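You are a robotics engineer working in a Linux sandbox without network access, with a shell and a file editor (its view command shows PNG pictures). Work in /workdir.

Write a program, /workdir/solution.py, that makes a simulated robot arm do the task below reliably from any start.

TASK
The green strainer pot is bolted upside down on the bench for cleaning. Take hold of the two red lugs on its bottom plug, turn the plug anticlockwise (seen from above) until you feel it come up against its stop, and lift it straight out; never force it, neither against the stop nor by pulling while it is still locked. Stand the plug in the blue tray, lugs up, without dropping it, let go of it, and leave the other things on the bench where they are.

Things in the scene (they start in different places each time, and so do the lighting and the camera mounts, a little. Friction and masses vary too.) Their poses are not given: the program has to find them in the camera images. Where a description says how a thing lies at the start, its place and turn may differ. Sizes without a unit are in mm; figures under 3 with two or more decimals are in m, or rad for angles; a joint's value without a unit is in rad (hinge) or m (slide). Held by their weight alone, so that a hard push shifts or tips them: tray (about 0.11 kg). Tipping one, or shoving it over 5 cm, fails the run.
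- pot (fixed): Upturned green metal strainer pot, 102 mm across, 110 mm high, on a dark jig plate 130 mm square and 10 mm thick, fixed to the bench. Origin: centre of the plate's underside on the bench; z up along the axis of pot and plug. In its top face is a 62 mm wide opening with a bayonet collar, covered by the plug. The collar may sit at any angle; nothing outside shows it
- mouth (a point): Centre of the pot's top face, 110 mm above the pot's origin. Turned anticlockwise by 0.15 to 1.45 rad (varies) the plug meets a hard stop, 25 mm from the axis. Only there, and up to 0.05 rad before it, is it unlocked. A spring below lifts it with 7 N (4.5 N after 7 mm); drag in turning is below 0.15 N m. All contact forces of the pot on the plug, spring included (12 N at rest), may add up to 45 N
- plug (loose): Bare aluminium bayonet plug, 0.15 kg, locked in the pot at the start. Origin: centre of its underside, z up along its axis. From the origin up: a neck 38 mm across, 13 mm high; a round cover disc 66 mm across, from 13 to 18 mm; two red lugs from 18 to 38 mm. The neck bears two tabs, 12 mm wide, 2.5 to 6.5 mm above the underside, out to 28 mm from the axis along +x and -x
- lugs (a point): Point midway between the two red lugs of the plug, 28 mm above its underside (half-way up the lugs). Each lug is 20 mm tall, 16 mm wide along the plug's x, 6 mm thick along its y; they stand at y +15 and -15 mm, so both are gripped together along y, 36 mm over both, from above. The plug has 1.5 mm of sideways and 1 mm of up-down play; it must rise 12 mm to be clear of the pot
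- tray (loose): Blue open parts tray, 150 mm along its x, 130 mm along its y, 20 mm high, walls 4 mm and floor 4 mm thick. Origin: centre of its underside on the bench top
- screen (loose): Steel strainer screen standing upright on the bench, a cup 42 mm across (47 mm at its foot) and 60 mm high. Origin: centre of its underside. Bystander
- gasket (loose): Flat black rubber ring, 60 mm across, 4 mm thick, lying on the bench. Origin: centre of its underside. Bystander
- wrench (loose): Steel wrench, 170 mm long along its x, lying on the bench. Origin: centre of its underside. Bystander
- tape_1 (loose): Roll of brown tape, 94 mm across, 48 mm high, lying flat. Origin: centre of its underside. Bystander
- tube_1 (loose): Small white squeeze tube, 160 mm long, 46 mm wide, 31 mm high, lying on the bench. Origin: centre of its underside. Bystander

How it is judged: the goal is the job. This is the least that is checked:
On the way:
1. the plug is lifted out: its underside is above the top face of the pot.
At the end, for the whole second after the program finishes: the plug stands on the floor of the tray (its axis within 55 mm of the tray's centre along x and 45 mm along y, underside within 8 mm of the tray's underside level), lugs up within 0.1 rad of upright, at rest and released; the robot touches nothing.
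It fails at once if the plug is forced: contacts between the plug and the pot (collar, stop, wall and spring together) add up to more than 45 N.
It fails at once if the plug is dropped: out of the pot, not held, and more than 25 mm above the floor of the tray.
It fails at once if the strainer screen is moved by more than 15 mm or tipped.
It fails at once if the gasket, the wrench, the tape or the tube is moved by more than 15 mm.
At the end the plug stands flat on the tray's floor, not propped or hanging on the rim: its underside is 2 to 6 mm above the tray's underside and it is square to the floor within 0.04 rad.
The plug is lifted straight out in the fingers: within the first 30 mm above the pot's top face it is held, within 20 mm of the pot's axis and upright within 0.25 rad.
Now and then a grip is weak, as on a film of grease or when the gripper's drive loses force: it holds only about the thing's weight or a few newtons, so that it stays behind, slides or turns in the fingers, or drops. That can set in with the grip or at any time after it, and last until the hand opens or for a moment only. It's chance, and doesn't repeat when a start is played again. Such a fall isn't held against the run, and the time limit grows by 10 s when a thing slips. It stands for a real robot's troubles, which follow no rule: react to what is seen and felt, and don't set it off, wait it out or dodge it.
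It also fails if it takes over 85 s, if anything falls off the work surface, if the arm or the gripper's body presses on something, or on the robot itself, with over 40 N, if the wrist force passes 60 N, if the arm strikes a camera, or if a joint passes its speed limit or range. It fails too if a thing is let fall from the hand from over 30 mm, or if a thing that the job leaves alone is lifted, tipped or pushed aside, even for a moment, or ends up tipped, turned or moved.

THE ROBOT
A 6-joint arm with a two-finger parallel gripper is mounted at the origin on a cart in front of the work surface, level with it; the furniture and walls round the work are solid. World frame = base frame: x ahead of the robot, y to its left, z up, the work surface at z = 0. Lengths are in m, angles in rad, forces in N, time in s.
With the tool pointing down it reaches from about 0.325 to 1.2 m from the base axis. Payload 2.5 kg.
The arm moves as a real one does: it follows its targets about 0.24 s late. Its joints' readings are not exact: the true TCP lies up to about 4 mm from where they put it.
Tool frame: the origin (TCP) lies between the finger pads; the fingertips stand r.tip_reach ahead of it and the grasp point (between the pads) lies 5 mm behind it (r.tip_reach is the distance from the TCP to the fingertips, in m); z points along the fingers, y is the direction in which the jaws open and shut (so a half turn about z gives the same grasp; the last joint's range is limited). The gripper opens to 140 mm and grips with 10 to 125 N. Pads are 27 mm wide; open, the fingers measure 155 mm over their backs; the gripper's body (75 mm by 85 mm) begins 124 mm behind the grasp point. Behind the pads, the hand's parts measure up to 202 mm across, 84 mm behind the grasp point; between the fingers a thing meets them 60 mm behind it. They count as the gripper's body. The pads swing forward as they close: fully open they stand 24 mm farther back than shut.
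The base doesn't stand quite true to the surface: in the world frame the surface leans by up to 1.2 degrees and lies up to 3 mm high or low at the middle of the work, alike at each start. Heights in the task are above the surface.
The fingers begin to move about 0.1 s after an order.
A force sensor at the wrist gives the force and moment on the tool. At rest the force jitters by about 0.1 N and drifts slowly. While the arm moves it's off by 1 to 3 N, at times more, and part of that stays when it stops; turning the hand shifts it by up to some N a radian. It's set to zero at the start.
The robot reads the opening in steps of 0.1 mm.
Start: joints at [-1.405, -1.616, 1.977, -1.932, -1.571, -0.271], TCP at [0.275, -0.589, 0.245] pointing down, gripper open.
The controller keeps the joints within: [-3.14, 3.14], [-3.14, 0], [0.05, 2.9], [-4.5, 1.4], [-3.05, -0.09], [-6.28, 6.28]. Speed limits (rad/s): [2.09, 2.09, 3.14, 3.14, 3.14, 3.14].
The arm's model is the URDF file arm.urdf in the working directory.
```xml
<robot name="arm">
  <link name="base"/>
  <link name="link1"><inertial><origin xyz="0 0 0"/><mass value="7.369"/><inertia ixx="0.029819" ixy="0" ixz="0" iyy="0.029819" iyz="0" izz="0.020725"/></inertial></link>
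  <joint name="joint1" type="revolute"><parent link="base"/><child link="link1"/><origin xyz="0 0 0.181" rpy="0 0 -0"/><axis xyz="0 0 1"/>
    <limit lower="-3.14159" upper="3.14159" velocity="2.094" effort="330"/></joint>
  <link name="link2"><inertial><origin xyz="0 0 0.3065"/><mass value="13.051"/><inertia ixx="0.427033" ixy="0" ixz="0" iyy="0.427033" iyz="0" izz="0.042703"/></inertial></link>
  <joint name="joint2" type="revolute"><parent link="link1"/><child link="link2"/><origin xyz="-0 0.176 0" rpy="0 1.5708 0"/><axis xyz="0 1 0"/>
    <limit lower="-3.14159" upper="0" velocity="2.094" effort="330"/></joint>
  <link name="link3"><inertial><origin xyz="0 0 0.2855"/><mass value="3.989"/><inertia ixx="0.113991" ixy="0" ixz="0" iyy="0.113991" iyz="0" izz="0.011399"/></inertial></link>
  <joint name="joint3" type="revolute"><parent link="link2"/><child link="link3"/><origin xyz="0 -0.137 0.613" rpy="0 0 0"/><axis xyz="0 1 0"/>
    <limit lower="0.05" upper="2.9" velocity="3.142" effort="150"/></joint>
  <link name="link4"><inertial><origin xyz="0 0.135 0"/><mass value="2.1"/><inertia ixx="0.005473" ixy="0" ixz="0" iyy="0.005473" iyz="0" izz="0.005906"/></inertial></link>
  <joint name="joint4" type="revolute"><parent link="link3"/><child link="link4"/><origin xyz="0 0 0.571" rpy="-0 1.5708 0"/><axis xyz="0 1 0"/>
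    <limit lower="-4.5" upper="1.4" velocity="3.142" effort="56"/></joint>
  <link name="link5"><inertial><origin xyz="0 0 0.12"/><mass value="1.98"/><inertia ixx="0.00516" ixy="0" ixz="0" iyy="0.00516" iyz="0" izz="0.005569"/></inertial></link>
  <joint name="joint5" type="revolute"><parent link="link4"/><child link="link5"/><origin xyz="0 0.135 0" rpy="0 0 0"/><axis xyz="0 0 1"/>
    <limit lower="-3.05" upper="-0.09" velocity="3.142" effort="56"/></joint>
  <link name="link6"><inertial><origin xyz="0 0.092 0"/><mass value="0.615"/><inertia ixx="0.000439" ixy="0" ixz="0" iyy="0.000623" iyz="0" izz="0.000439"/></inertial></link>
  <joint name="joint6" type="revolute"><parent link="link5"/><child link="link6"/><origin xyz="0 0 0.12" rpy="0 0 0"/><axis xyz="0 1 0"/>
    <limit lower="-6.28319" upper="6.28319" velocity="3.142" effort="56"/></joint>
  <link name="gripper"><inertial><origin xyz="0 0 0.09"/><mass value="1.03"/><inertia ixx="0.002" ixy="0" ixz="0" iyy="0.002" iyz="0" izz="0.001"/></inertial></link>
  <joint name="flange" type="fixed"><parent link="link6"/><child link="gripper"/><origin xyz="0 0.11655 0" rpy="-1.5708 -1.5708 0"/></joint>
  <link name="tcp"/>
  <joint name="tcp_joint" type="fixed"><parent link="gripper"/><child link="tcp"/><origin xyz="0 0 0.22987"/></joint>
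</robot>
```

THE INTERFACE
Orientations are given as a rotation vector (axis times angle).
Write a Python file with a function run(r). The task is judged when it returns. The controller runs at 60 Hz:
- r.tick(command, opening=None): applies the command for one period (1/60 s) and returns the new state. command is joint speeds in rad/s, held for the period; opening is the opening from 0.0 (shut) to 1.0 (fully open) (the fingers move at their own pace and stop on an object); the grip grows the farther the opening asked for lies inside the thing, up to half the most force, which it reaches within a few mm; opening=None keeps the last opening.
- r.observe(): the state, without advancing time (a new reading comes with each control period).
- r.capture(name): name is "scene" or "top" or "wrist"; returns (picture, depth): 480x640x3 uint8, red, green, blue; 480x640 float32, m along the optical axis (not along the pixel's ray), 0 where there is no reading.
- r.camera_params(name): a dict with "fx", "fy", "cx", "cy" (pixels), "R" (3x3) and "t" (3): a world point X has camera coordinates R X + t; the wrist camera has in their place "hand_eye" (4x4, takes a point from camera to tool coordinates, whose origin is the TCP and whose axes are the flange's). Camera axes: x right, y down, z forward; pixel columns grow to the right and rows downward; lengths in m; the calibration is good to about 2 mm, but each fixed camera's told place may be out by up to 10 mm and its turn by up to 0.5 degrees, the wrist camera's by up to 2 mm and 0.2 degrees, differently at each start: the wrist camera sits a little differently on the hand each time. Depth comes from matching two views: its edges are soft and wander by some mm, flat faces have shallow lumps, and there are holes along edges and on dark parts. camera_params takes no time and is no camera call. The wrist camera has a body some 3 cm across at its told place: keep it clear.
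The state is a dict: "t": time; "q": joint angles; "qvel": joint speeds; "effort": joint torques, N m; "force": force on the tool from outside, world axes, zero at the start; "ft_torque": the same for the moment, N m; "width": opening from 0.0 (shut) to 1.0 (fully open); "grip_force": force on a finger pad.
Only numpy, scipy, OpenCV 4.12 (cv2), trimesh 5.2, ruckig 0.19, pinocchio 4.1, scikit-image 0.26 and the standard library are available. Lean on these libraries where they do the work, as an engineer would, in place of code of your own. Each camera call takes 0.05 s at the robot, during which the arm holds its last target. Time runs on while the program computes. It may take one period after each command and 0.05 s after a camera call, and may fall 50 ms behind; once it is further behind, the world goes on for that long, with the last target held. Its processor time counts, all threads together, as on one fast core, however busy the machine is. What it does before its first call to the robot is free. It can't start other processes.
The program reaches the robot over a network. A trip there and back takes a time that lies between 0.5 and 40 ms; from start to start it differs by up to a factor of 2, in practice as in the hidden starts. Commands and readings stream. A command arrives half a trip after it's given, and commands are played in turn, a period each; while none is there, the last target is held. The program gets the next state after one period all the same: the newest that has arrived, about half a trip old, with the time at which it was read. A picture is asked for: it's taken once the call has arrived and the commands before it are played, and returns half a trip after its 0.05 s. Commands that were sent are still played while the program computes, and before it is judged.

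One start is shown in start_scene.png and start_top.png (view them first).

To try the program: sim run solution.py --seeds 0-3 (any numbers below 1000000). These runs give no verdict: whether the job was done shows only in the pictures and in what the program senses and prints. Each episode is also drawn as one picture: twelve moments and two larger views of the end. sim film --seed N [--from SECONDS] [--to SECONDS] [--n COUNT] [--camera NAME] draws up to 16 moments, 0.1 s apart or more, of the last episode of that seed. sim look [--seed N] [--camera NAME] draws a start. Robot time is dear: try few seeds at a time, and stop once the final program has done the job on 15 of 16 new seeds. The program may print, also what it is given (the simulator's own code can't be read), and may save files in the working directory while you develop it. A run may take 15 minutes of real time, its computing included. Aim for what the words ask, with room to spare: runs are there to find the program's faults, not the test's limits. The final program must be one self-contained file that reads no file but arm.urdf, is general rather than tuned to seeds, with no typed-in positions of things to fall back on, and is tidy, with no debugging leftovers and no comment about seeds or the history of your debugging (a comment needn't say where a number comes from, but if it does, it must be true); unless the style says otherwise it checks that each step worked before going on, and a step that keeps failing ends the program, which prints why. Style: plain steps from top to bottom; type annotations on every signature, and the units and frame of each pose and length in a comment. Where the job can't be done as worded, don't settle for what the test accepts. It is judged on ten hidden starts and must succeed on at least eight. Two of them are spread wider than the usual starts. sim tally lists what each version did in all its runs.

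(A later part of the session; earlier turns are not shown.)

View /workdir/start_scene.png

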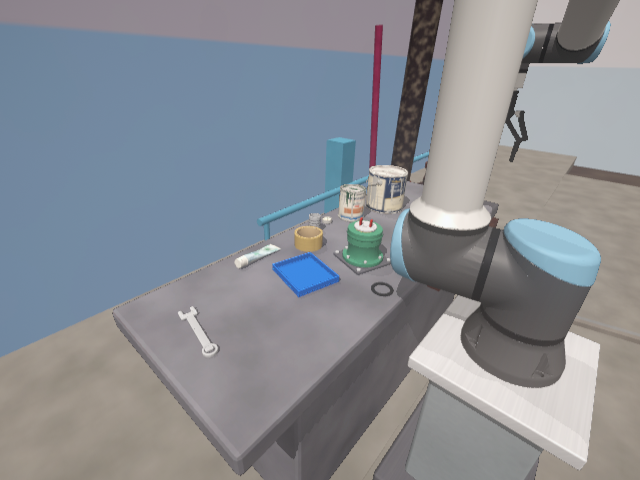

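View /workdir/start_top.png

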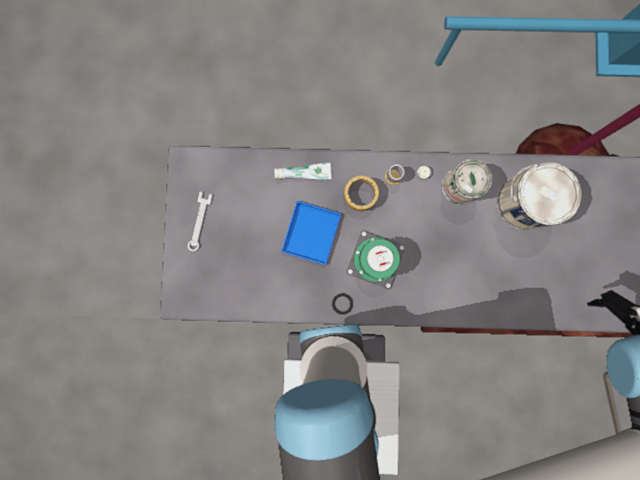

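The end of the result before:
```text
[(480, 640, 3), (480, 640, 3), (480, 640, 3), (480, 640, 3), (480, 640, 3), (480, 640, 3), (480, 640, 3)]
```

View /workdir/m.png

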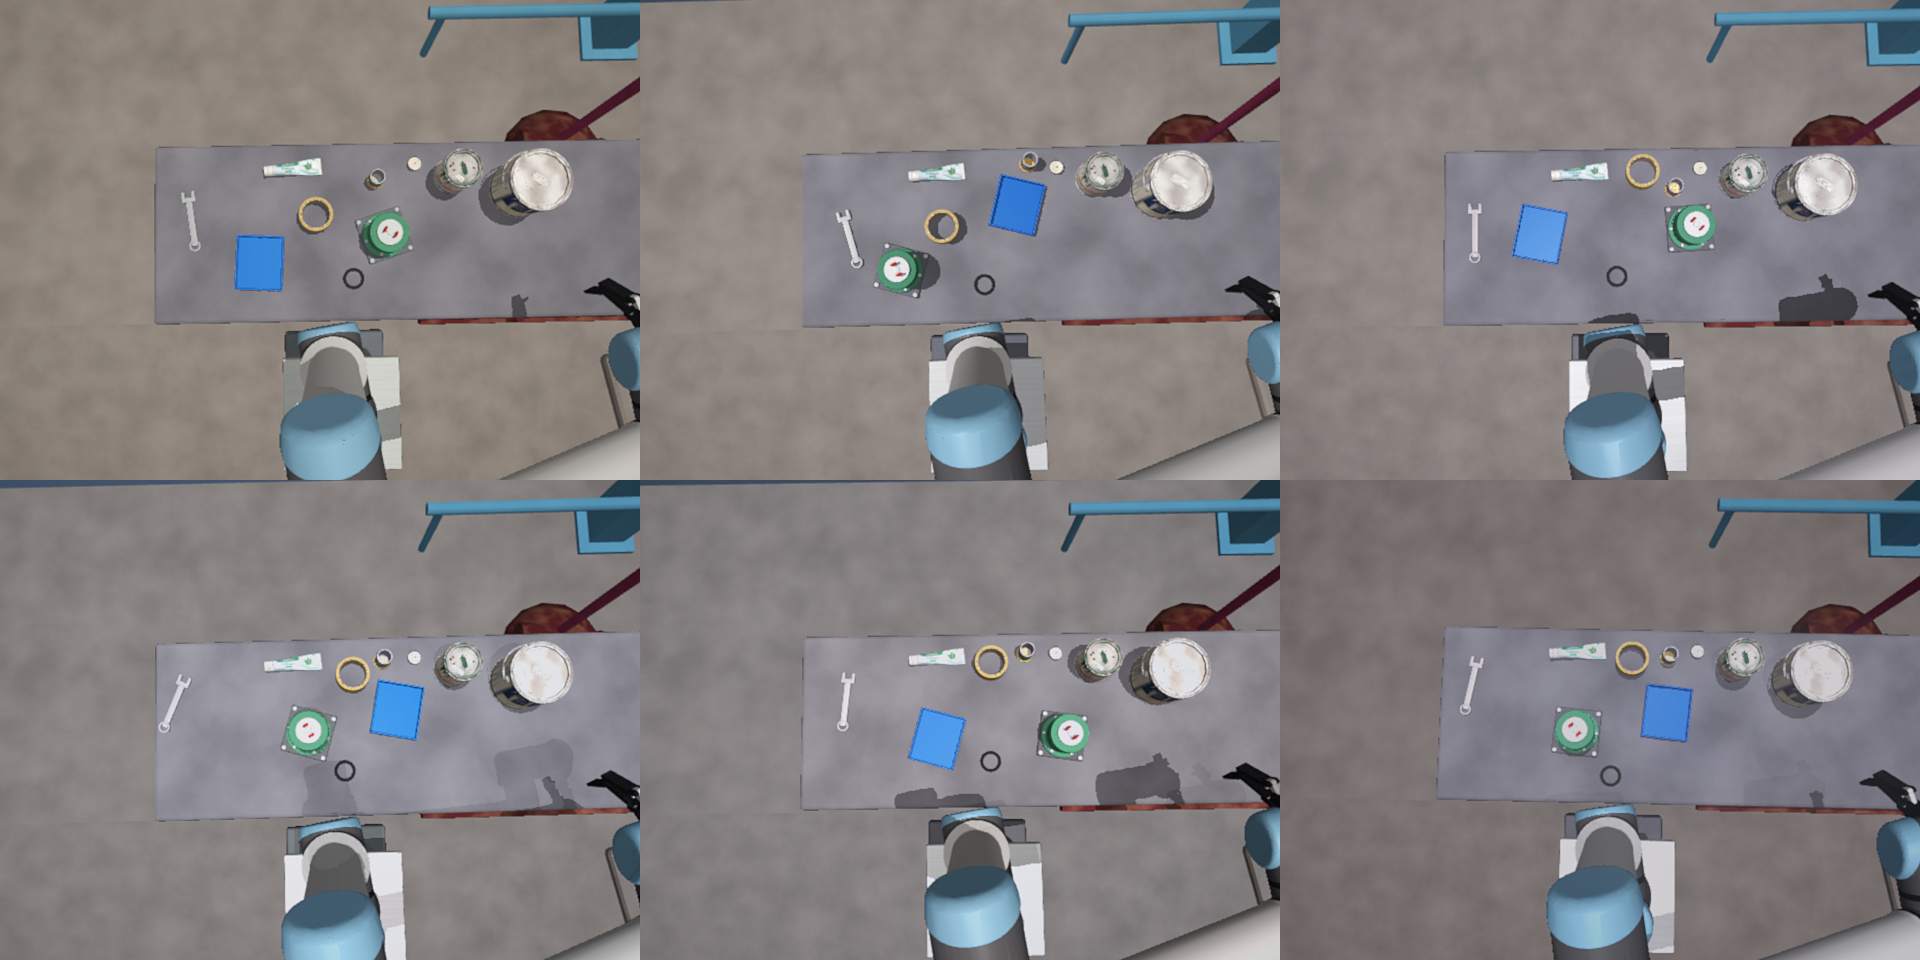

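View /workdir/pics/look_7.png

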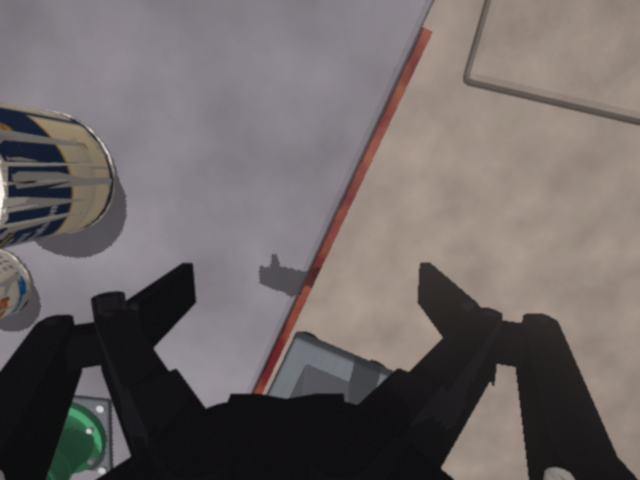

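```bash
cd /workdir; mkdir -p data; cat > probe0.py <<'E'
import numpy as np, pickle
def run(r):
    d={}
    for n in ("scene","top","wrist"):
        d[n]=(r.capture(n), r.camera_params(n)); print(n, d[n][1])
    print(r.observe(), r.tip_reach, [a for a in dir(r) if a[0]!='_'])
    pickle.dump(d,open('data/p0.pkl','wb'))
E
sim run probe0.py --seeds 1; ls data pics
```

```text
seed 1: ran (1.45 s)
  peaks (forces smoothed over 0.04 s; joint_speed as a share of its limit): {'wrist_N': 0.04, 'joint_speed': 0.0}
  printed:
    scene {'fx': 318.4907571888984, 'fy': 318.4907571888984, 'cx': 318.5582203899474, 'cy': 237.8552293136874, 'R': array([[-0.74538281, -0.66655647,  0.01034154],
           [-0.32038919,  0.34458797, -0.88238875],
           [ 0.58459835, -0.66103072, -0.47040743]]), 't': array([0.44923073, 0.21647155, 0.66482963])}
    top {'fx': 504.1930179539036, 'fy': 504.1930179539036, 'cx': 316.91057247371253, 'cy': 233.15625748487176, 'R': array([[-0.01902672, -0.99978057,  0.00876286],
           [-0.99823793,  0.01850321, -0.05637967],
           [ 0.05620515, -0.00982014, -0.99837095]]), 't': array([0.08015249, 0.48443242, 1.37771211])}
    wrist {'fx': 334.0674863634558, 'fy': 334.0674863634558, 'cx': 321.13740556104483, 'cy': 239.8232096835894, 'hand_eye': array([[-4.40473704e-04, -9.78408655e-01, -2.06679243e-01,
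             6.84272812e-02],
           [ 9.99999899e-01, -4.48468565e-04, -8.16789756e-06,
             7.22094168e-03],
           [-8.46976017e-05, -2.06679226e-01,  9.78408754e-01,
            -2.09088786e-01],
           [ 0.00000000e+00,  0.00000000e+00,  0.00000000e+00,
             1.00000000e+00]])}
    {'t': 0.15, 'q': array([-1.40500479, -1.61629641,  1.97739298, -1.93189246, -1.57080689,
           -0.27099483]), 'qvel': array([-6.29921088e-05,  9.31206614e-04, -9.97829642e-04, -9.70621811e-04,
           -4.80250248e-04,  2.69325085e-04]), 'effort': array([ 8.21921089e-01, -4.05797199e+01, -4.45792190e+01, -4.23805881e+00,
            4.47949774e-02,  1.34262600e-03]), 'force': array([ 0.11155903, -0.00657798,  0.04856536]), 'ft_torque': array([0.00264947, 0.00120442, 0.00203689]), 'grip_force': 0.0, 'width': 1.0003499999999999} 0.014 ['IKError', 'camera_params', 'capture', 'observe', 'tick', 'tip_reach']
1 run
data:
p0.pkl

pics:
look_1.png
look_2.png
look_3.png
look_4.png
look_5.png
look_6.png
look_7.png
```

```bash
cd /workdir; cat > v0.py <<'E'
import numpy as np,pickle,cv2
d=pickle.load(open('data/p0.pkl','rb'))
(rgb,dep),p=d['top']
for n in('top','scene'): print(-d[n][1]['R'].T@d[n][1]['t'])
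v,u=np.mgrid[:480,:640]
P=np.stack([(u-p['cx'])/p['fx']*dep,(v-p['cy'])/p['fy']*dep,dep],-1)
W=(P-p['t'])@p['R']
z=W[...,2]
im=cv2.applyColorMap(np.clip((z+0.02)/0.25*255,0,255).astype(np.uint8),cv2.COLORMAP_TURBO); im[dep==0]=0
a=np.vstack([rgb[120:340,140:,::-1],im[120:340,140:]])
cv2.imwrite('m.png',cv2.resize(a,None,fx=2.5,fy=2.5,interpolation=cv2.INTER_NEAREST))
hsv=cv2.cvtColor(rgb,cv2.COLOR_RGB2HSV)
for q in [(390,232),(260,262),(540,180),(462,168),(165,155),(165,315),(600,160),(372,240),(500,15)]:
    print(q,W[q[1],q[0]].round(3),hsv[q[1],q[0]])
E
python v0.py
```

View /workdir/m.png

```text
[0.40766934 0.08470068 1.40207751]
[0.0155457  0.66431696 0.49910713]
(390, 232) [ 0.48  -0.116  0.112] [ 40   7 220]
(260, 262) [ 0.409  0.23  -0.001] [105 189 218]
(540, 180) [ 0.602 -0.493  0.145] [ 19  18 232]
(462, 168) [ 0.644 -0.31   0.1  ] [ 65  50 122]
(165, 155) [ 0.716  0.495 -0.01 ] [143   8 129]
(165, 315) [ 0.268  0.495 -0.006] [144  10 126]
(600, 160) [ 0.68  -0.738 -0.01 ] [144  10 128]
(372, 240) [ 0.461 -0.07   0.1  ] [ 73 113 131]
(500, 15) [ 1.232 -0.568 -0.261] [ 99 127 130]
```

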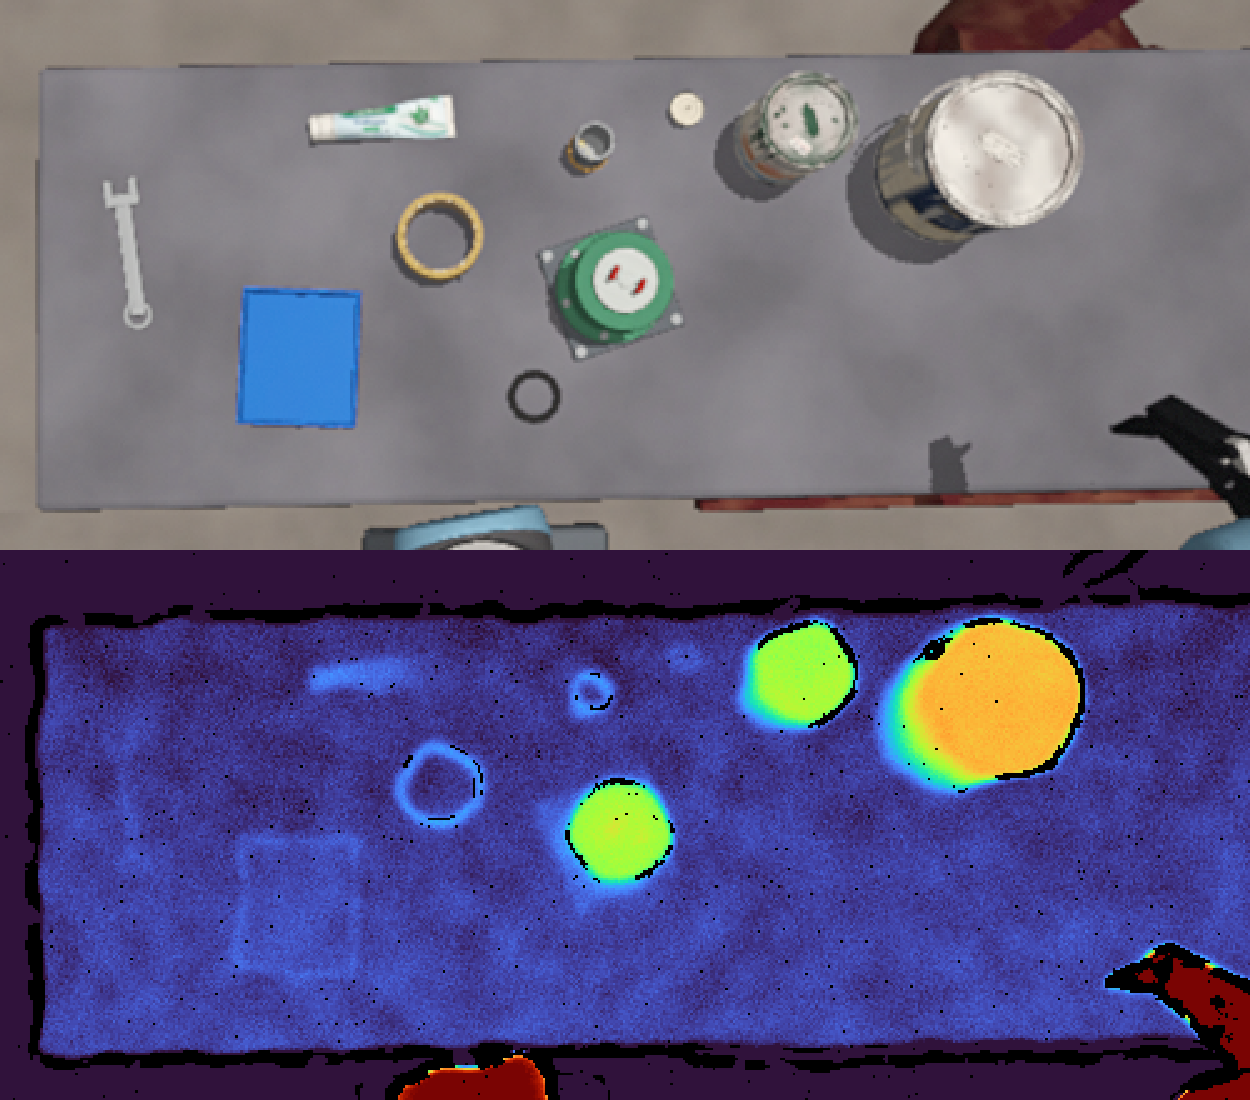

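```bash
cd /workdir; cat > core.py <<'E'
import numpy as np, cv2, pinocchio as pin, pickle
from ruckig import Ruckig, InputParameter, Trajectory
from scipy.spatial.transform import Rotation
DT=1/60
MODEL=pin.buildModelFromUrdf("arm.urdf"); DATA=MODEL.createData(); TCP=MODEL.getFrameId("tcp")
def fk(q):
    pin.framesForwardKinematics(MODEL,DATA,q); return DATA.oMf[TCP].homogeneous.copy()
def ik(T,q):
    q=q.copy()
    for _ in range(30):
        C=fk(q); e=np.r_[T[:3,3]-C[:3,3],pin.log3(T[:3,:3]@C[:3,:3].T)]
        if np.abs(e).max()<1e-7: break
        q+=np.linalg.solve(pin.computeFrameJacobian(MODEL,DATA,q,TCP,pin.LOCAL_WORLD_ALIGNED),e)
    return q
def pose(p,yaw):
    T=np.eye(4); c,s=np.cos(yaw),np.sin(yaw); T[:3,:3]=[[c,s,0],[s,-c,0],[0,0,-1]]; T[:3,3]=p; return T
class Arm:
    def __init__(s,r):
        s.r=r; s.s=r.observe(); s.q=s.s['q'].copy(); T=fk(s.q); s.x=np.r_[T[:3,3],np.arctan2(T[1,0],T[0,0])]; s.log=[]; s.op=1.0
    def step(s,x):
        q=ik(pose(x[:3],x[3]),s.q); s.s=s.r.tick((q-s.q)/DT,s.op); s.q=q; s.x=np.array(x)
        T=fk(s.s['q']); s.log.append(np.r_[s.s['t'],s.x,T[:3,3],np.arctan2(T[1,0],T[0,0]),s.s['force'],s.s['ft_torque'],s.s['width'],s.s['grip_force']])
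    def wait(s,t):
        for _ in range(int(t*60)): s.step(s.x)
    def move(s,x,v=0.35,w=1.5):
        i=InputParameter(4); i.current_position=list(s.x); i.target_position=list(x); i.max_velocity=[v,v,v,w]; i.max_acceleration=[.8,.8,.8,4]; i.max_jerk=[5,5,5,25]
        tr=Trajectory(4); Ruckig(4).calculate(i,tr)
        for t in np.arange(DT,tr.duration+DT,DT): s.step(np.array(tr.at_time(min(t,tr.duration))[0]))
def coarse(r):
    rgb,dep=r.capture('top'); p=r.camera_params('top')
    v,u=np.mgrid[:480,:640]
    W=(np.stack([(u-p['cx'])/p['fx']*dep,(v-p['cy'])/p['fy']*dep,dep],-1)-p['t'])@p['R']
    h=cv2.cvtColor(rgb,cv2.COLOR_RGB2HSV); z=W[...,2]
    g=(h[...,0]>60)&(h[...,0]<90)&(h[...,1]>80)&(z>.08)&(z<.14)&(dep>0)
    b=(h[...,0]>98)&(h[...,0]<120)&(h[...,1]>120)&(z>-.03)&(z<.04)&(dep>0)
    return np.median(W[g],0),np.median(W[b],0)
E
cat > probe1.py <<'E'
exec(open('core.py').read())
def run(r):
    a=Arm(r); print(a.x); pot,tray=coarse(r); print(pot,tray)
    shots=[]
    def shot():
        a.wait(.7); shots.append((r.capture('wrist'),r.camera_params('wrist'),fk(r.observe()['q']),r.observe()))
    a.move(np.r_[a.x[:2],.3,a.x[3]]); a.op=.5
    a.move(np.r_[tray[:2],.25,0]); shot(); print(a.q)
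    a.move(np.r_[pot[:2],.25,0]); shot()
    for y in (0,np.pi/2,np.pi):
        a.move(np.r_[pot[:2],.17,y]); shot(); print(a.q)
    pickle.dump((shots,np.array(a.log)),open('data/p1.pkl','wb'))
E
sim run probe1.py --seeds 1; python -c "
import pickle,cv2,numpy as np
s,l=pickle.load(open('data/p1.pkl','rb'))
R=[]
for (rgb,d),p,T,st in s:
    im=cv2.applyColorMap(np.clip((d-.15)/.35*255,0,255).astype(np.uint8),cv2.COLORMAP_TURBO); im[d==0]=0
    R.append(np.vstack([rgb[...,::-1],im])); print(st['force'],st['ft_torque'],st['width'])
cv2.imwrite('m.png',np.hstack(R[:3]))"
```

View /workdir/m.png

```text
seed 1: ran (14.32 s)
  peaks (forces smoothed over 0.04 s; joint_speed as a share of its limit): {'wrist_N': 1.18, 'joint_speed': 0.48}
  printed:
    [ 0.27497552 -0.58898827  0.24520419 -1.13399888]
    [ 0.48103607 -0.10348621  0.10201441] [0.40851652 0.23299771 0.00105353]
    [ 0.13934086 -1.96188967  2.23005364 -1.83896815 -1.57079269  0.13934453]
    [-0.57335046 -1.85453857  2.31370427 -2.02996738 -1.57079324 -0.57334679]
    [-0.57334918 -1.854538    2.31370363 -2.02996622 -1.57079832 -2.14414183]
    [-0.5733489  -1.85453848  2.31370514 -2.02997233 -1.57079941 -3.71493788]
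seed 1 drawn, picture: /workdir/pics/film_2_1.png
1 run
[ 0.03947288  0.54365678 -0.15814922] [ 0.01403765 -0.00526948  0.00823952] 0.4997
[ 0.21383318  0.51146202 -0.0468055 ] [ 0.00795717 -0.01198513  0.00380335] 0.4997
[0.27573528 0.33273669 0.26083409] [ 0.00747791 -0.01288951  0.00846227] 0.4997
[-0.06914063  0.66649372  0.17008273] [0.01258033 0.00237181 0.00711168] 0.4997
[-0.72441457  0.53496954  0.42718808] [ 0.00966434  0.00040631 -0.00209749] 0.4997
```

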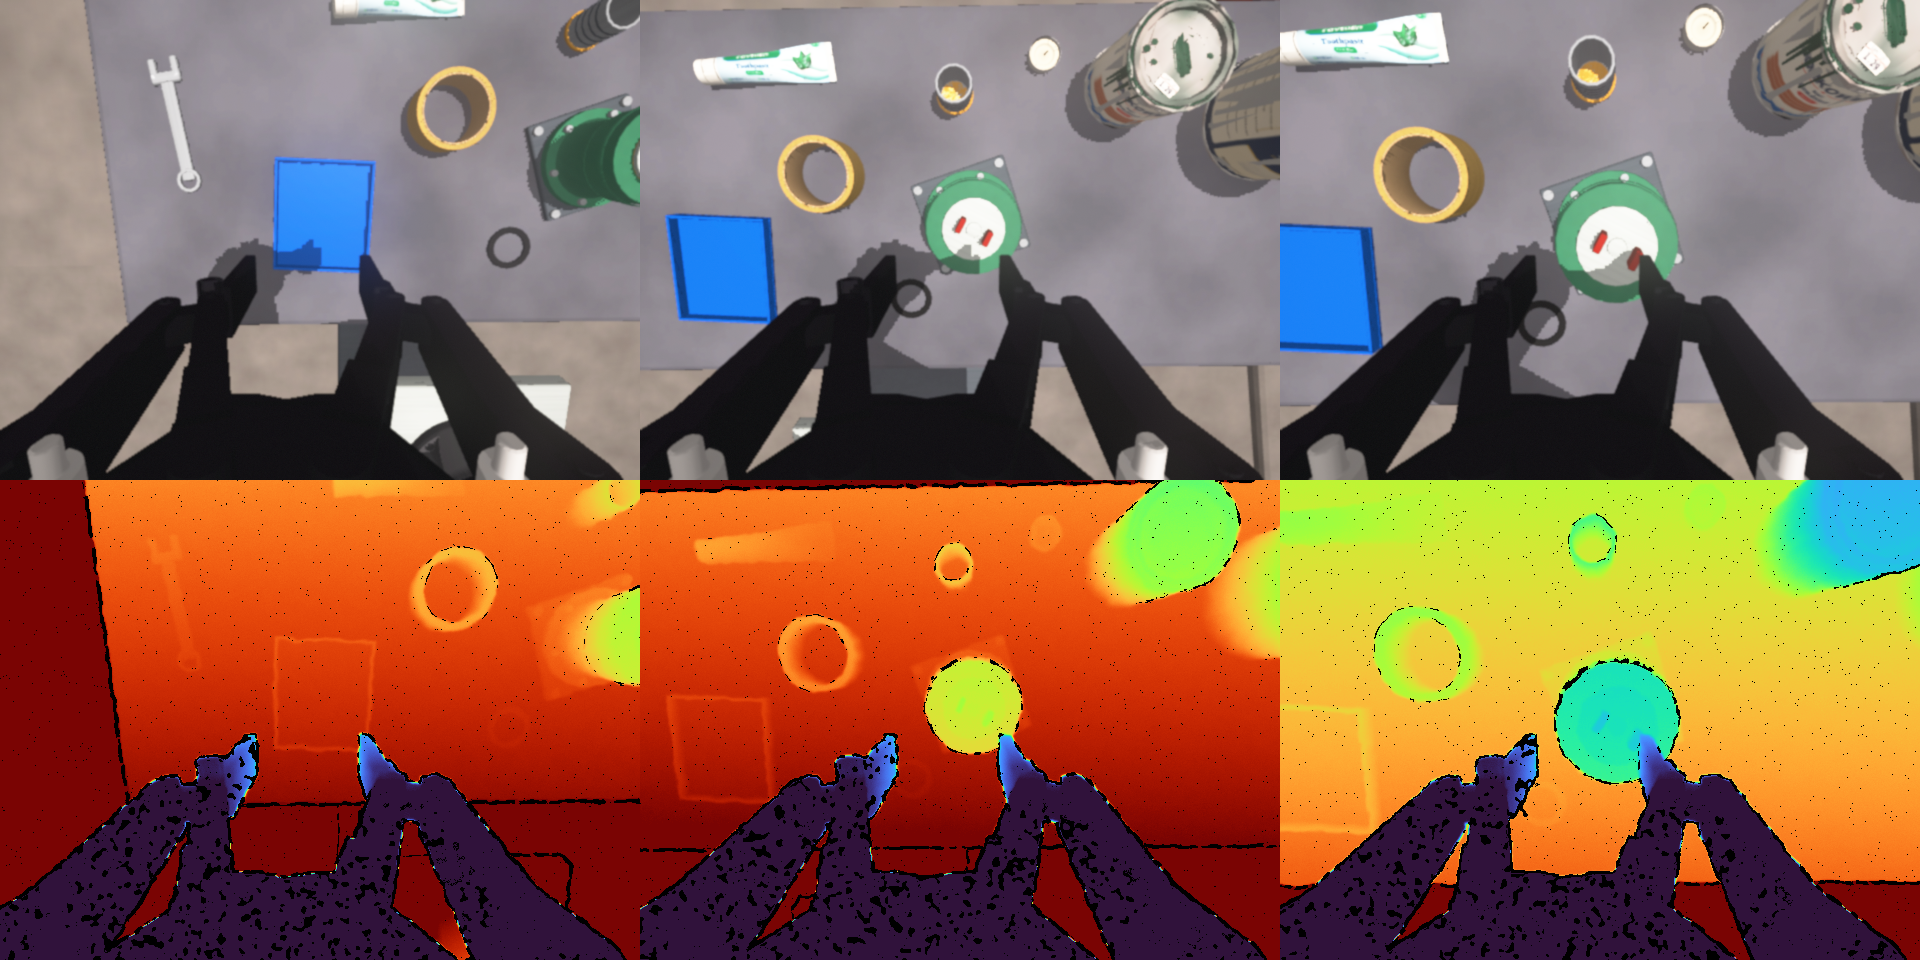

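```bash
cd /workdir; cat > v1.py <<'E'
import pickle,cv2,numpy as np
np.set_printoptions(precision=4,suppress=True,linewidth=160)
s,l=pickle.load(open('data/p1.pkl','rb'))
R=[]
for (rgb,dep),p,T,st in s:
    v,u=np.mgrid[:480,:640]
    C=T@p['hand_eye']
    W=np.stack([(u-p['cx'])/p['fx']*dep,(v-p['cy'])/p['fy']*dep,dep],-1)@C[:3,:3].T+C[:3,3]
    h=cv2.cvtColor(rgb,cv2.COLOR_RGB2HSV)
    m=(abs(W[...,2])<.015)&(dep>0)&(h[...,1]<50); P=W[m]
    for k in (.01,.004,.002,.002):
        A=np.c_[P[:,0]-.5,P[:,1],np.ones(len(P))]; c=np.linalg.lstsq(A,P[:,2],rcond=None)[0]; e=A@c-P[:,2]; P=P[abs(e)<k]
    print('plane',c,e.std())
    hh=W[...,2]-(c[0]*(W[...,0]-.5)+c[1]*W[...,1]+c[2])
    g=(h[...,0]>60)&(h[...,0]<90)&(h[...,1]>80)&(abs(hh-.11)<.006)&(dep>0)
    w=(h[...,1]<40)&(abs(hh-.115)<.008)&(dep>0)&(np.hypot(W[...,0]-.48,W[...,1]+.11)<.045)
    print(np.median(hh[g]),np.median(hh[w]),np.median(W[w],0))
    R.append(cv2.resize(rgb[170:320,250:400,::-1],None,fx=4,fy=4,interpolation=cv2.INTER_NEAREST))
cv2.imwrite('m.png',np.hstack(R[2:]))
i=np.where(np.abs(np.diff(l[:,4]))>1e-6)[0][-1]
print(l[i-30:i+40:3][:,[0,4,8]])
print(l[::30][:,9:15])
E
python v1.py; python -c "import matplotlib"
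```

View /workdir/m.png

```text
plane [-0.0136 -0.0043 -0.    ] 0.0008424636449484076
0.10948420076293512 0.11394596110504114 [ 0.4858 -0.0909  0.1146]
plane [-0.0137 -0.0068  0.0001] 0.0008388122448441382
0.10993803631962079 0.11647934958251202 [ 0.4894 -0.1218  0.1175]
plane [-0.0138 -0.0068 -0.    ] 0.0007753491311919788
0.10994563072316613 0.1165426244594638 [ 0.4914 -0.1205  0.1175]
plane [-0.0144 -0.0076 -0.0001] 0.0007878435860553919
0.10994467851497174 0.11653870912851091 [ 0.4857 -0.123   0.1175]
plane [-0.0137 -0.0081 -0.0002] 0.0007792888363734604
0.10989921845012322 0.11658132568092511 [ 0.4854 -0.1238  0.1176]
[[11.7583  2.7695  2.4225]
 [11.8083  2.8431  2.4969]
 [11.8583  2.9124  2.5715]
 [11.9083  2.9743  2.6455]
 [11.9583  3.0264  2.7181]
 [12.0083  3.0685  2.7876]
 [12.0583  3.1006  2.8526]
 [12.1083  3.1227  2.9115]
 [12.1583  3.1352  2.9633]
 [12.2083  3.1404  3.0073]
 [12.2583  3.1416  3.0429]
 [12.3083  3.1416  3.0706]
 [12.3583  3.1416  3.0913]
 [12.4083  3.1416  3.1063]
 [12.4583  3.1416  3.1171]
 [12.5083  3.1416  3.1246]
 [12.5583  3.1416  3.1299]
 [12.6083  3.1416  3.1336]
 [12.6583  3.1416  3.1361]
 [12.7083  3.1416  3.1379]
 [12.7583  3.1416  3.1391]
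 [12.8083  3.1416  3.1399]
 [12.8583  3.1416  3.1404]
 [12.9083  3.1416  3.1408]]
[[-0.0041  0.073   0.0339 -0.0021 -0.0047 -0.0022]
 [ 0.54    0.6266  0.3222  0.0043 -0.0035 -0.0015]
 [-0.5444 -0.8695 -0.062  -0.1137  0.0397 -0.0014]
 [-0.1774  0.0901 -0.4879 -0.0578  0.0026 -0.0007]
 [-0.2431  0.4644  0.003   0.0003 -0.0044 -0.0013]
 [ 0.1599  0.5904 -0.9479  0.0051 -0.0006  0.0015]
 [-0.5272 -0.049  -0.2706  0.01   -0.0015  0.007 ]
 [-0.6464  1.1041 -1.1815  0.1699 -0.0091  0.005 ]
 [ 0.4506  0.8112  0.1195  0.0319 -0.0123  0.0081]
 [-0.0017  0.3808 -0.1249  0.0257  0.0077 -0.0033]
 [ 0.1413  1.2789  0.1125  0.147  -0.0049  0.0069]
 [-0.1021  1.1348 -0.0745 -0.0214 -0.0101  0.0038]
 [ 0.3888  0.2004 -0.0429 -0.108  -0.038   0.0098]
 [ 0.1047  0.5515  0.005   0.0086 -0.0007  0.0178]
 [-0.0913  0.8581  0.7537  0.0047 -0.0093  0.0061]
 [ 0.0999 -0.2945 -0.5652  0.0125 -0.0003  0.0082]
 [ 0.2851  0.4618  0.2267  0.0046 -0.0094  0.0074]
 [ 0.027   0.4713 -0.0939  0.0075 -0.0086  0.0035]
 [ 0.3934  0.706   0.6515  0.0067 -0.0063  0.0107]
 [ 0.0177  0.5505  0.3615  0.0157 -0.0018  0.0196]
 [ 0.2028  0.6082  0.0207  0.0147 -0.0025  0.0022]
 [-0.0411  0.6104  0.008   0.0106 -0.0009 -0.0019]
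 [-0.304   1.1741  0.1846  0.0183 -0.0024  0.0018]
 [-0.3628  0.6346  0.1669  0.0076 -0.0019  0.0039]
 [-0.4448  0.4777  0.0268  0.0048  0.0063  0.0064]
 [-0.5442  0.4874  0.2713  0.0128  0.0042 -0.0029]]
Traceback (most recent call last):
  File "<string>", line 1, in <module>
    import matplotlib
ModuleNotFoundError: No module named 'matplotlib'
```

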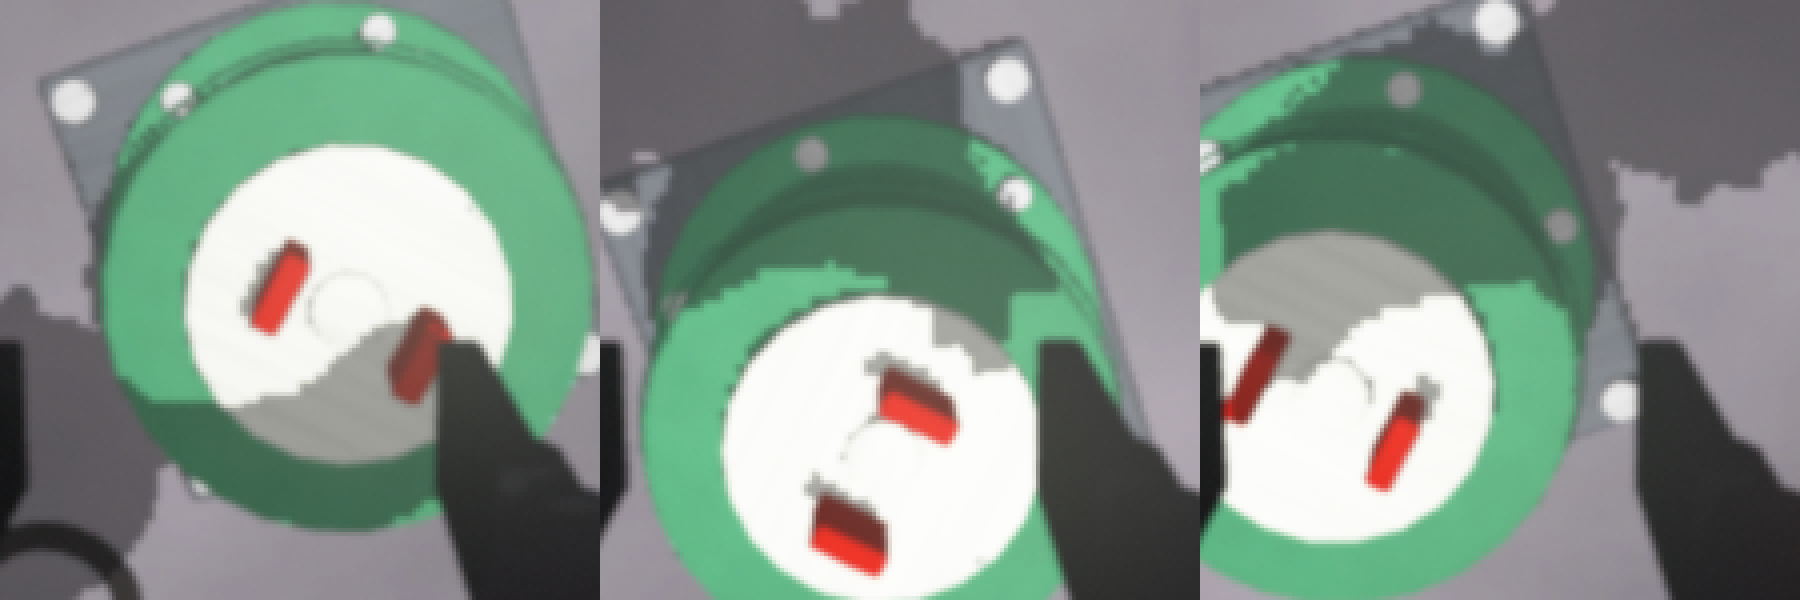

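```bash
cd /workdir; cat > probe2.py <<'E'
exec(open('core.py').read())
np.set_printoptions(precision=4,suppress=True,linewidth=160)
B=np.eye(4)
_pose=pose
def pose(p,yaw): return B@_pose(p,yaw)
def view(a):
    a.wait(.7); r=a.r; rgb,dep=r.capture('wrist'); p=r.camera_params('wrist'); C=np.linalg.inv(B)@fk(r.observe()['q'])@p['hand_eye']
    v,u=np.mgrid[:480,:640]; ray=np.stack([(u-p['cx'])/p['fx'],(v-p['cy'])/p['fy'],np.ones_like(u)],-1)@C[:3,:3].T
    W=ray*dep[...,None]+C[:3,3]; W[dep==0]=np.nan
    return rgb,cv2.cvtColor(rgb,cv2.COLOR_RGB2HSV),W,ray,C[:3,3]
def plane(V):
    rgb,h,W,ray,o=V; P=W[(abs(W[...,2])<.015)&(h[...,1]<50)][::5]
    for k in (.01,.004,.002,.002):
        A=np.c_[P[:,:2],np.ones(len(P))]; c=np.linalg.lstsq(A,P[:,2],rcond=None)[0]; P=P[abs(A@c-P[:,2])<k]
    return c
def lugs(V,near):
    rgb,h,W,ray,o=V
    red=((h[...,0]<8)|(h[...,0]>172))&(h[...,1]>110)
    n,L,st,_=cv2.connectedComponentsWithStats(red.astype(np.uint8))
    c=[i for i in range(1,n) if st[i,4]>20 and np.linalg.norm(np.nanmedian(W[L==i],0)[:2]-near[:2])<.05]
    assert len(c)==2,c
    mid=np.nanmedian(W[(L==c[0])|(L==c[1])],0)
    z=np.nanmedian(W[...,2][(np.linalg.norm(W[...,:2]-mid[:2],axis=-1)<.028)&(h[...,1]<40)])
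    P=[]
    for i in c:
        d=ray[L==i].mean(0); P.append(o+d*(z+.01-o[2])/d[2])
    d=P[1]-P[0]; print('lugs',(P[0]+P[1])/2,np.linalg.norm(d),np.arctan(-d[0]/d[1]))
    return (P[0]+P[1])/2,np.arctan(-d[0]/d[1])
def run(r):
    global B
    a=Arm(r); pot,tray=coarse(r)
    a.move(np.r_[a.x[:2],.3,a.x[3]])
    a.move(np.r_[pot[:2],.22,0]); V=view(a); c=plane(V); print(c)
    n=np.r_[-c[:2],1]; n/=np.linalg.norm(n)
    p,y=lugs(V,pot)
    Bn=np.eye(4); Bn[:3,:3]=Rotation.align_vectors([n],[[0,0,1]])[0].as_matrix(); Bn[2,3]=c[2]
    p=(np.linalg.inv(Bn)@np.r_[p,1])[:3]
    x0=a.x.copy()
    for f in np.linspace(0,1,30):
        B=pin.SE3.Interpolate(pin.SE3(np.eye(4)),pin.SE3(Bn),f).homogeneous; a.step(x0)
    a.op=.65
    res=[]
    for yy in (y+np.pi,y):
        a.move(np.r_[p[:2],.18,yy]); V=view(a); print(plane(V)); res.append(lugs(V,p))
    p=(res[0][0]+res[1][0])/2; y=(res[0][1]+res[1][1])/2
    a.op=.4
    a.move(np.r_[p[:2],p[2]-.01+.003+.014,y],v=.08); a.wait(.8)
    F0=np.mean([l[9:15] for l in a.log[-15:]],0); i0=len(a.log)
    a.op=.2; a.wait(1.5)
    imgs=[r.capture('wrist')]
    W=lambda: np.r_[a.s['force'],a.s['ft_torque']]-F0
    for ax,amp in ((2,-.001),(0,.002),(1,.002)):
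        x=a.x.copy()
        for k in range(120):
            d=np.zeros(4); d[ax]=amp/120; a.step(a.x+d)
            if np.linalg.norm(W()[:3])>10: break
        a.wait(.4); print(ax,a.x-x,W()); a.move(x); a.wait(.4); print(W())
    for k in range(1100):
        w=W(); d=np.r_[np.sign(w[:3])*np.clip(abs(w[:3])-[2,2,6],0,10)*1e-4,.09]; a.step(a.x+d*DT)
        if w[5]<-.22: break
    print('stop',a.s['t'],a.x[3]-y); x=a.x.copy()
    for k in range(6): a.step(a.x-[0,0,0,.09*.24/6])
    a.wait(.7); print(W())
    for k in range(40): a.step(a.x-[0,0,0,.025/40])
    a.wait(.5); print(W())
    for k in range(200):
        w=W(); a.step(a.x+np.r_[np.sign(w[:2])*np.clip(abs(w[:2])-2,0,10)*1e-4,.008,0]*DT)
        if w[2]<-8: print('locked'); break
    else:
        a.move(a.x+[0,0,.03,0]); a.wait(.5); imgs.append(r.capture('wrist'))
    l=np.array(a.log); l[:,9:15]-=F0
    pickle.dump((imgs,l[i0:]),open('data/p2.pkl','wb'))
E
cat > plot.py <<'E'
import numpy as np,cv2
def plot(t,rows,f='m.png',Wd=1500,H=170):
    out=[]
    for name,Y in rows:
        Y=np.asarray(Y).reshape(len(t),-1); im=np.full((H,Wd,3),255,np.uint8); lo,hi=Y.min(),Y.max()+1e-9
        X=(70+(t-t[0])/(t[-1]-t[0])*(Wd-80))
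        for s in range(int(t[0])+1,int(t[-1])+1):
            x=int(np.interp(s,t,X)); cv2.line(im,(x,0),(x,H),(225,)*3); cv2.putText(im,str(s),(x,H-2),0,.35,(0,0,0))
        fy=lambda y:H-12-(y-lo)/(hi-lo)*(H-24)
        for v in np.linspace(lo,hi,5): cv2.line(im,(70,int(fy(v))),(Wd,int(fy(v))),(225,)*3); cv2.putText(im,'%.3g'%v,(2,int(fy(v))+4),0,.4,(0,0,0))
        for k in range(Y.shape[1]): cv2.polylines(im,[np.c_[X,fy(Y[:,k])].astype(np.int32)],False,[(0,0,220),(0,150,0),(220,0,0)][k%3])
        cv2.putText(im,name,(80,14),0,.5,(0,0,0)); out.append(im)
    cv2.imwrite(f,np.vstack(out))
E
sim run probe2.py --seeds 1; python -c "
import pickle;from plot import *
im,l=pickle.load(open('data/p2.pkl','rb'))
plot(l[:,0],[('xyz',(l[:,1:4]-l[0,1:4])*1e3),('yaw',l[:,[4,8]]),('F',l[:,9:12]),('Txy',l[:,12:14]),('Tz',l[:,14]),('w',np.minimum(l[:,15]*140,39)),('g',l[:,16])])
cv2.imwrite('m2.png',np.hstack([i[0][...,::-1] for i in im]))"
```

View /workdir/m.png

View /workdir/m2.png

```text
seed 1: stopped at 7.15 s: the program stopped with an error, or used up its computing time (7.15 s, 0.05 s of it while the program computed)
  peaks (forces smoothed over 0.04 s; joint_speed as a share of its limit): {'wrist_N': 1.24, 'joint_speed': 0.47}
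  printed:
    Traceback (most recent call last):
      File "/workdir/probe2.py", line 44, in run
        a.move(np.r_[p[:2],.18,yy]); V=view(a); print(plane(V)); res.append(lugs(V,p))
                                                                            ~~~~^^^^^
      File "/workdir/probe2.py", line 21, in lugs
        assert len(c)==2,c
               ^^^^^^^^^
    AssertionError: [2]
    [-0.0137 -0.0068  0.0069]
    lugs [ 0.5366 -0.1133  0.3662] 0.006349005894594026 -0.4659437518158496
    [-0.0004 -0.001  -0.0001]
seed 1 drawn, picture: /workdir/pics/film_3_1.png
1 run
Traceback (most recent call last):
  File "<string>", line 3, in <module>
    im,l=pickle.load(open('data/p2.pkl','rb'))
                     ~~~~^^^^^^^^^^^^^^^^^^^^
FileNotFoundError: [Errno 2] No such file or directory: 'data/p2.pkl'
```

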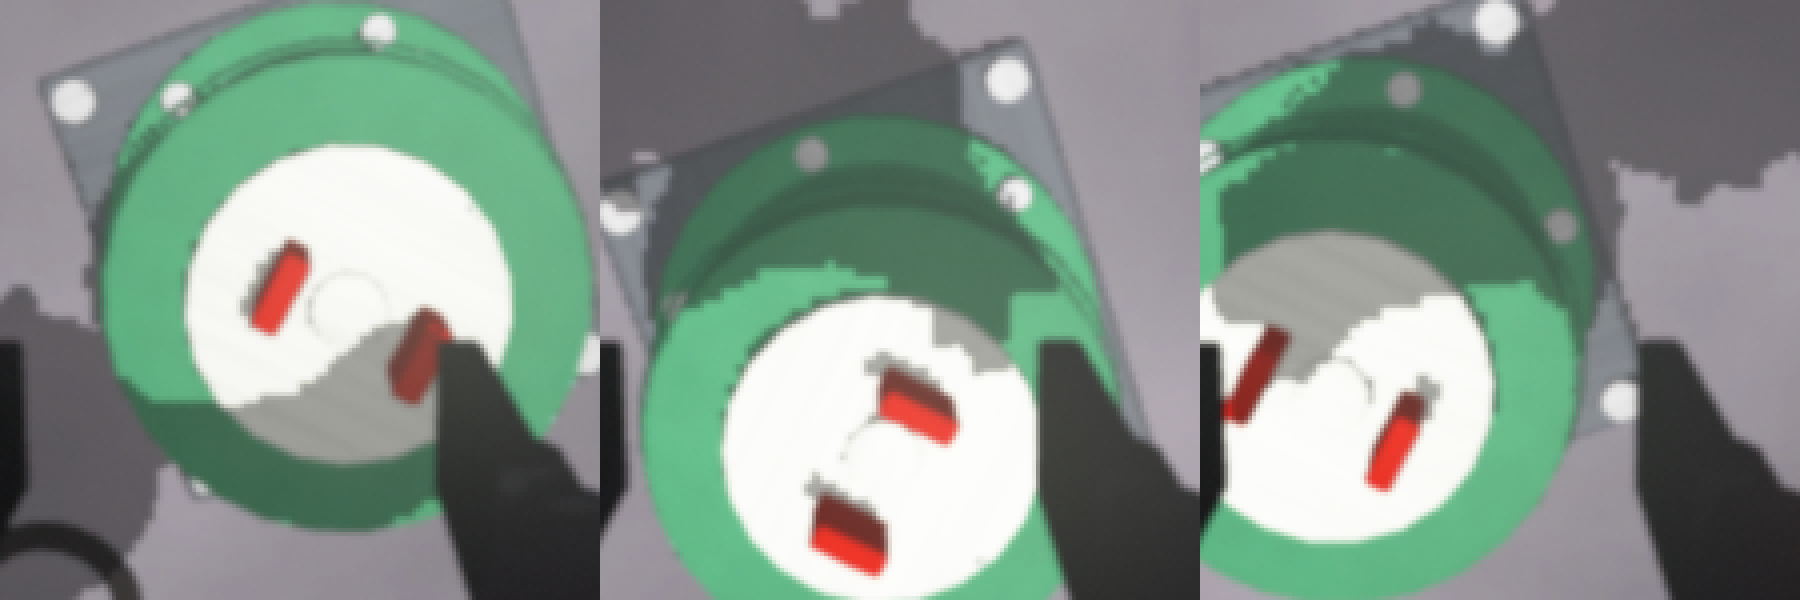

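```text
The path /workdir/m2.png does not exist. Please provide a valid path.
```

```bash
cd /workdir; sed -i 's/np.linalg.norm(W\[...,:2\]-mid\[:2\],axis=-1)<.028/np.linalg.norm(W-mid,axis=-1)<.03/' probe2.py
sim run probe2.py --seeds 1; python -c "
import pickle;from plot import *
im,l=pickle.load(open('data/p2.pkl','rb'))
plot(l[:,0],[('xyz',(l[:,1:4]-l[0,1:4])*1e3),('yaw',l[:,[4,8]]),('F',l[:,9:12]),('Txy',l[:,12:14]),('Tz',l[:,14]),('w',np.minimum(l[:,15]*140,39)),('g',l[:,16])])
cv2.imwrite('m2.png',np.hstack([i[0][...,::-1] for i in im]))"
```

View /workdir/m.png

View /workdir/m2.png

```text
seed 1: ran (34.58 s)
  peaks (forces smoothed over 0.04 s; joint_speed as a share of its limit): {'wrist_N': 10.1, 'joint_speed': 0.48}
  printed:
    [-0.0137 -0.0068  0.0069]
    lugs [ 0.4879 -0.123   0.1279] 0.03042463510777008 -0.4659437518158532
    [-0.0004 -0.0012 -0.    ]
    lugs [ 0.4889 -0.1293  0.1268] 0.03046035123972783 -0.48076794132068096
    [ 0.     -0.     -0.0001]
    lugs [ 0.4873 -0.1232  0.1267] 0.03044641903538375 -0.4632596517639063
    2 [ 0.     0.    -0.001  0.   ] [-1.7136  1.1349  5.2913  0.3153  0.6388 -0.014 ]
    [-1.7191  0.9887  4.6944  0.3262  0.5591 -0.0073]
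    0 [0.002 0.    0.    0.   ] [-4.218  -0.456   5.7146 -0.1738  1.5653 -0.0036]
    [ 1.8528  0.1786  3.3065  0.0127 -0.692   0.0007]
    1 [0.    0.002 0.    0.   ] [-0.0507 -2.5753  3.7326 -0.9355  0.0064  0.0121]
    [ 0.3025  2.0342  4.8411  0.6279  0.003  -0.0106]
    stop 26.8417 0.3660000000000003
    [-0.7086 -8.2254  3.3545 -3.1736  0.349  -0.1404]
    [-0.815  -4.4218  5.1864 -1.5995  0.4227 -0.0362]
seed 1 drawn, picture: /workdir/pics/film_4_1.png
1 run
```

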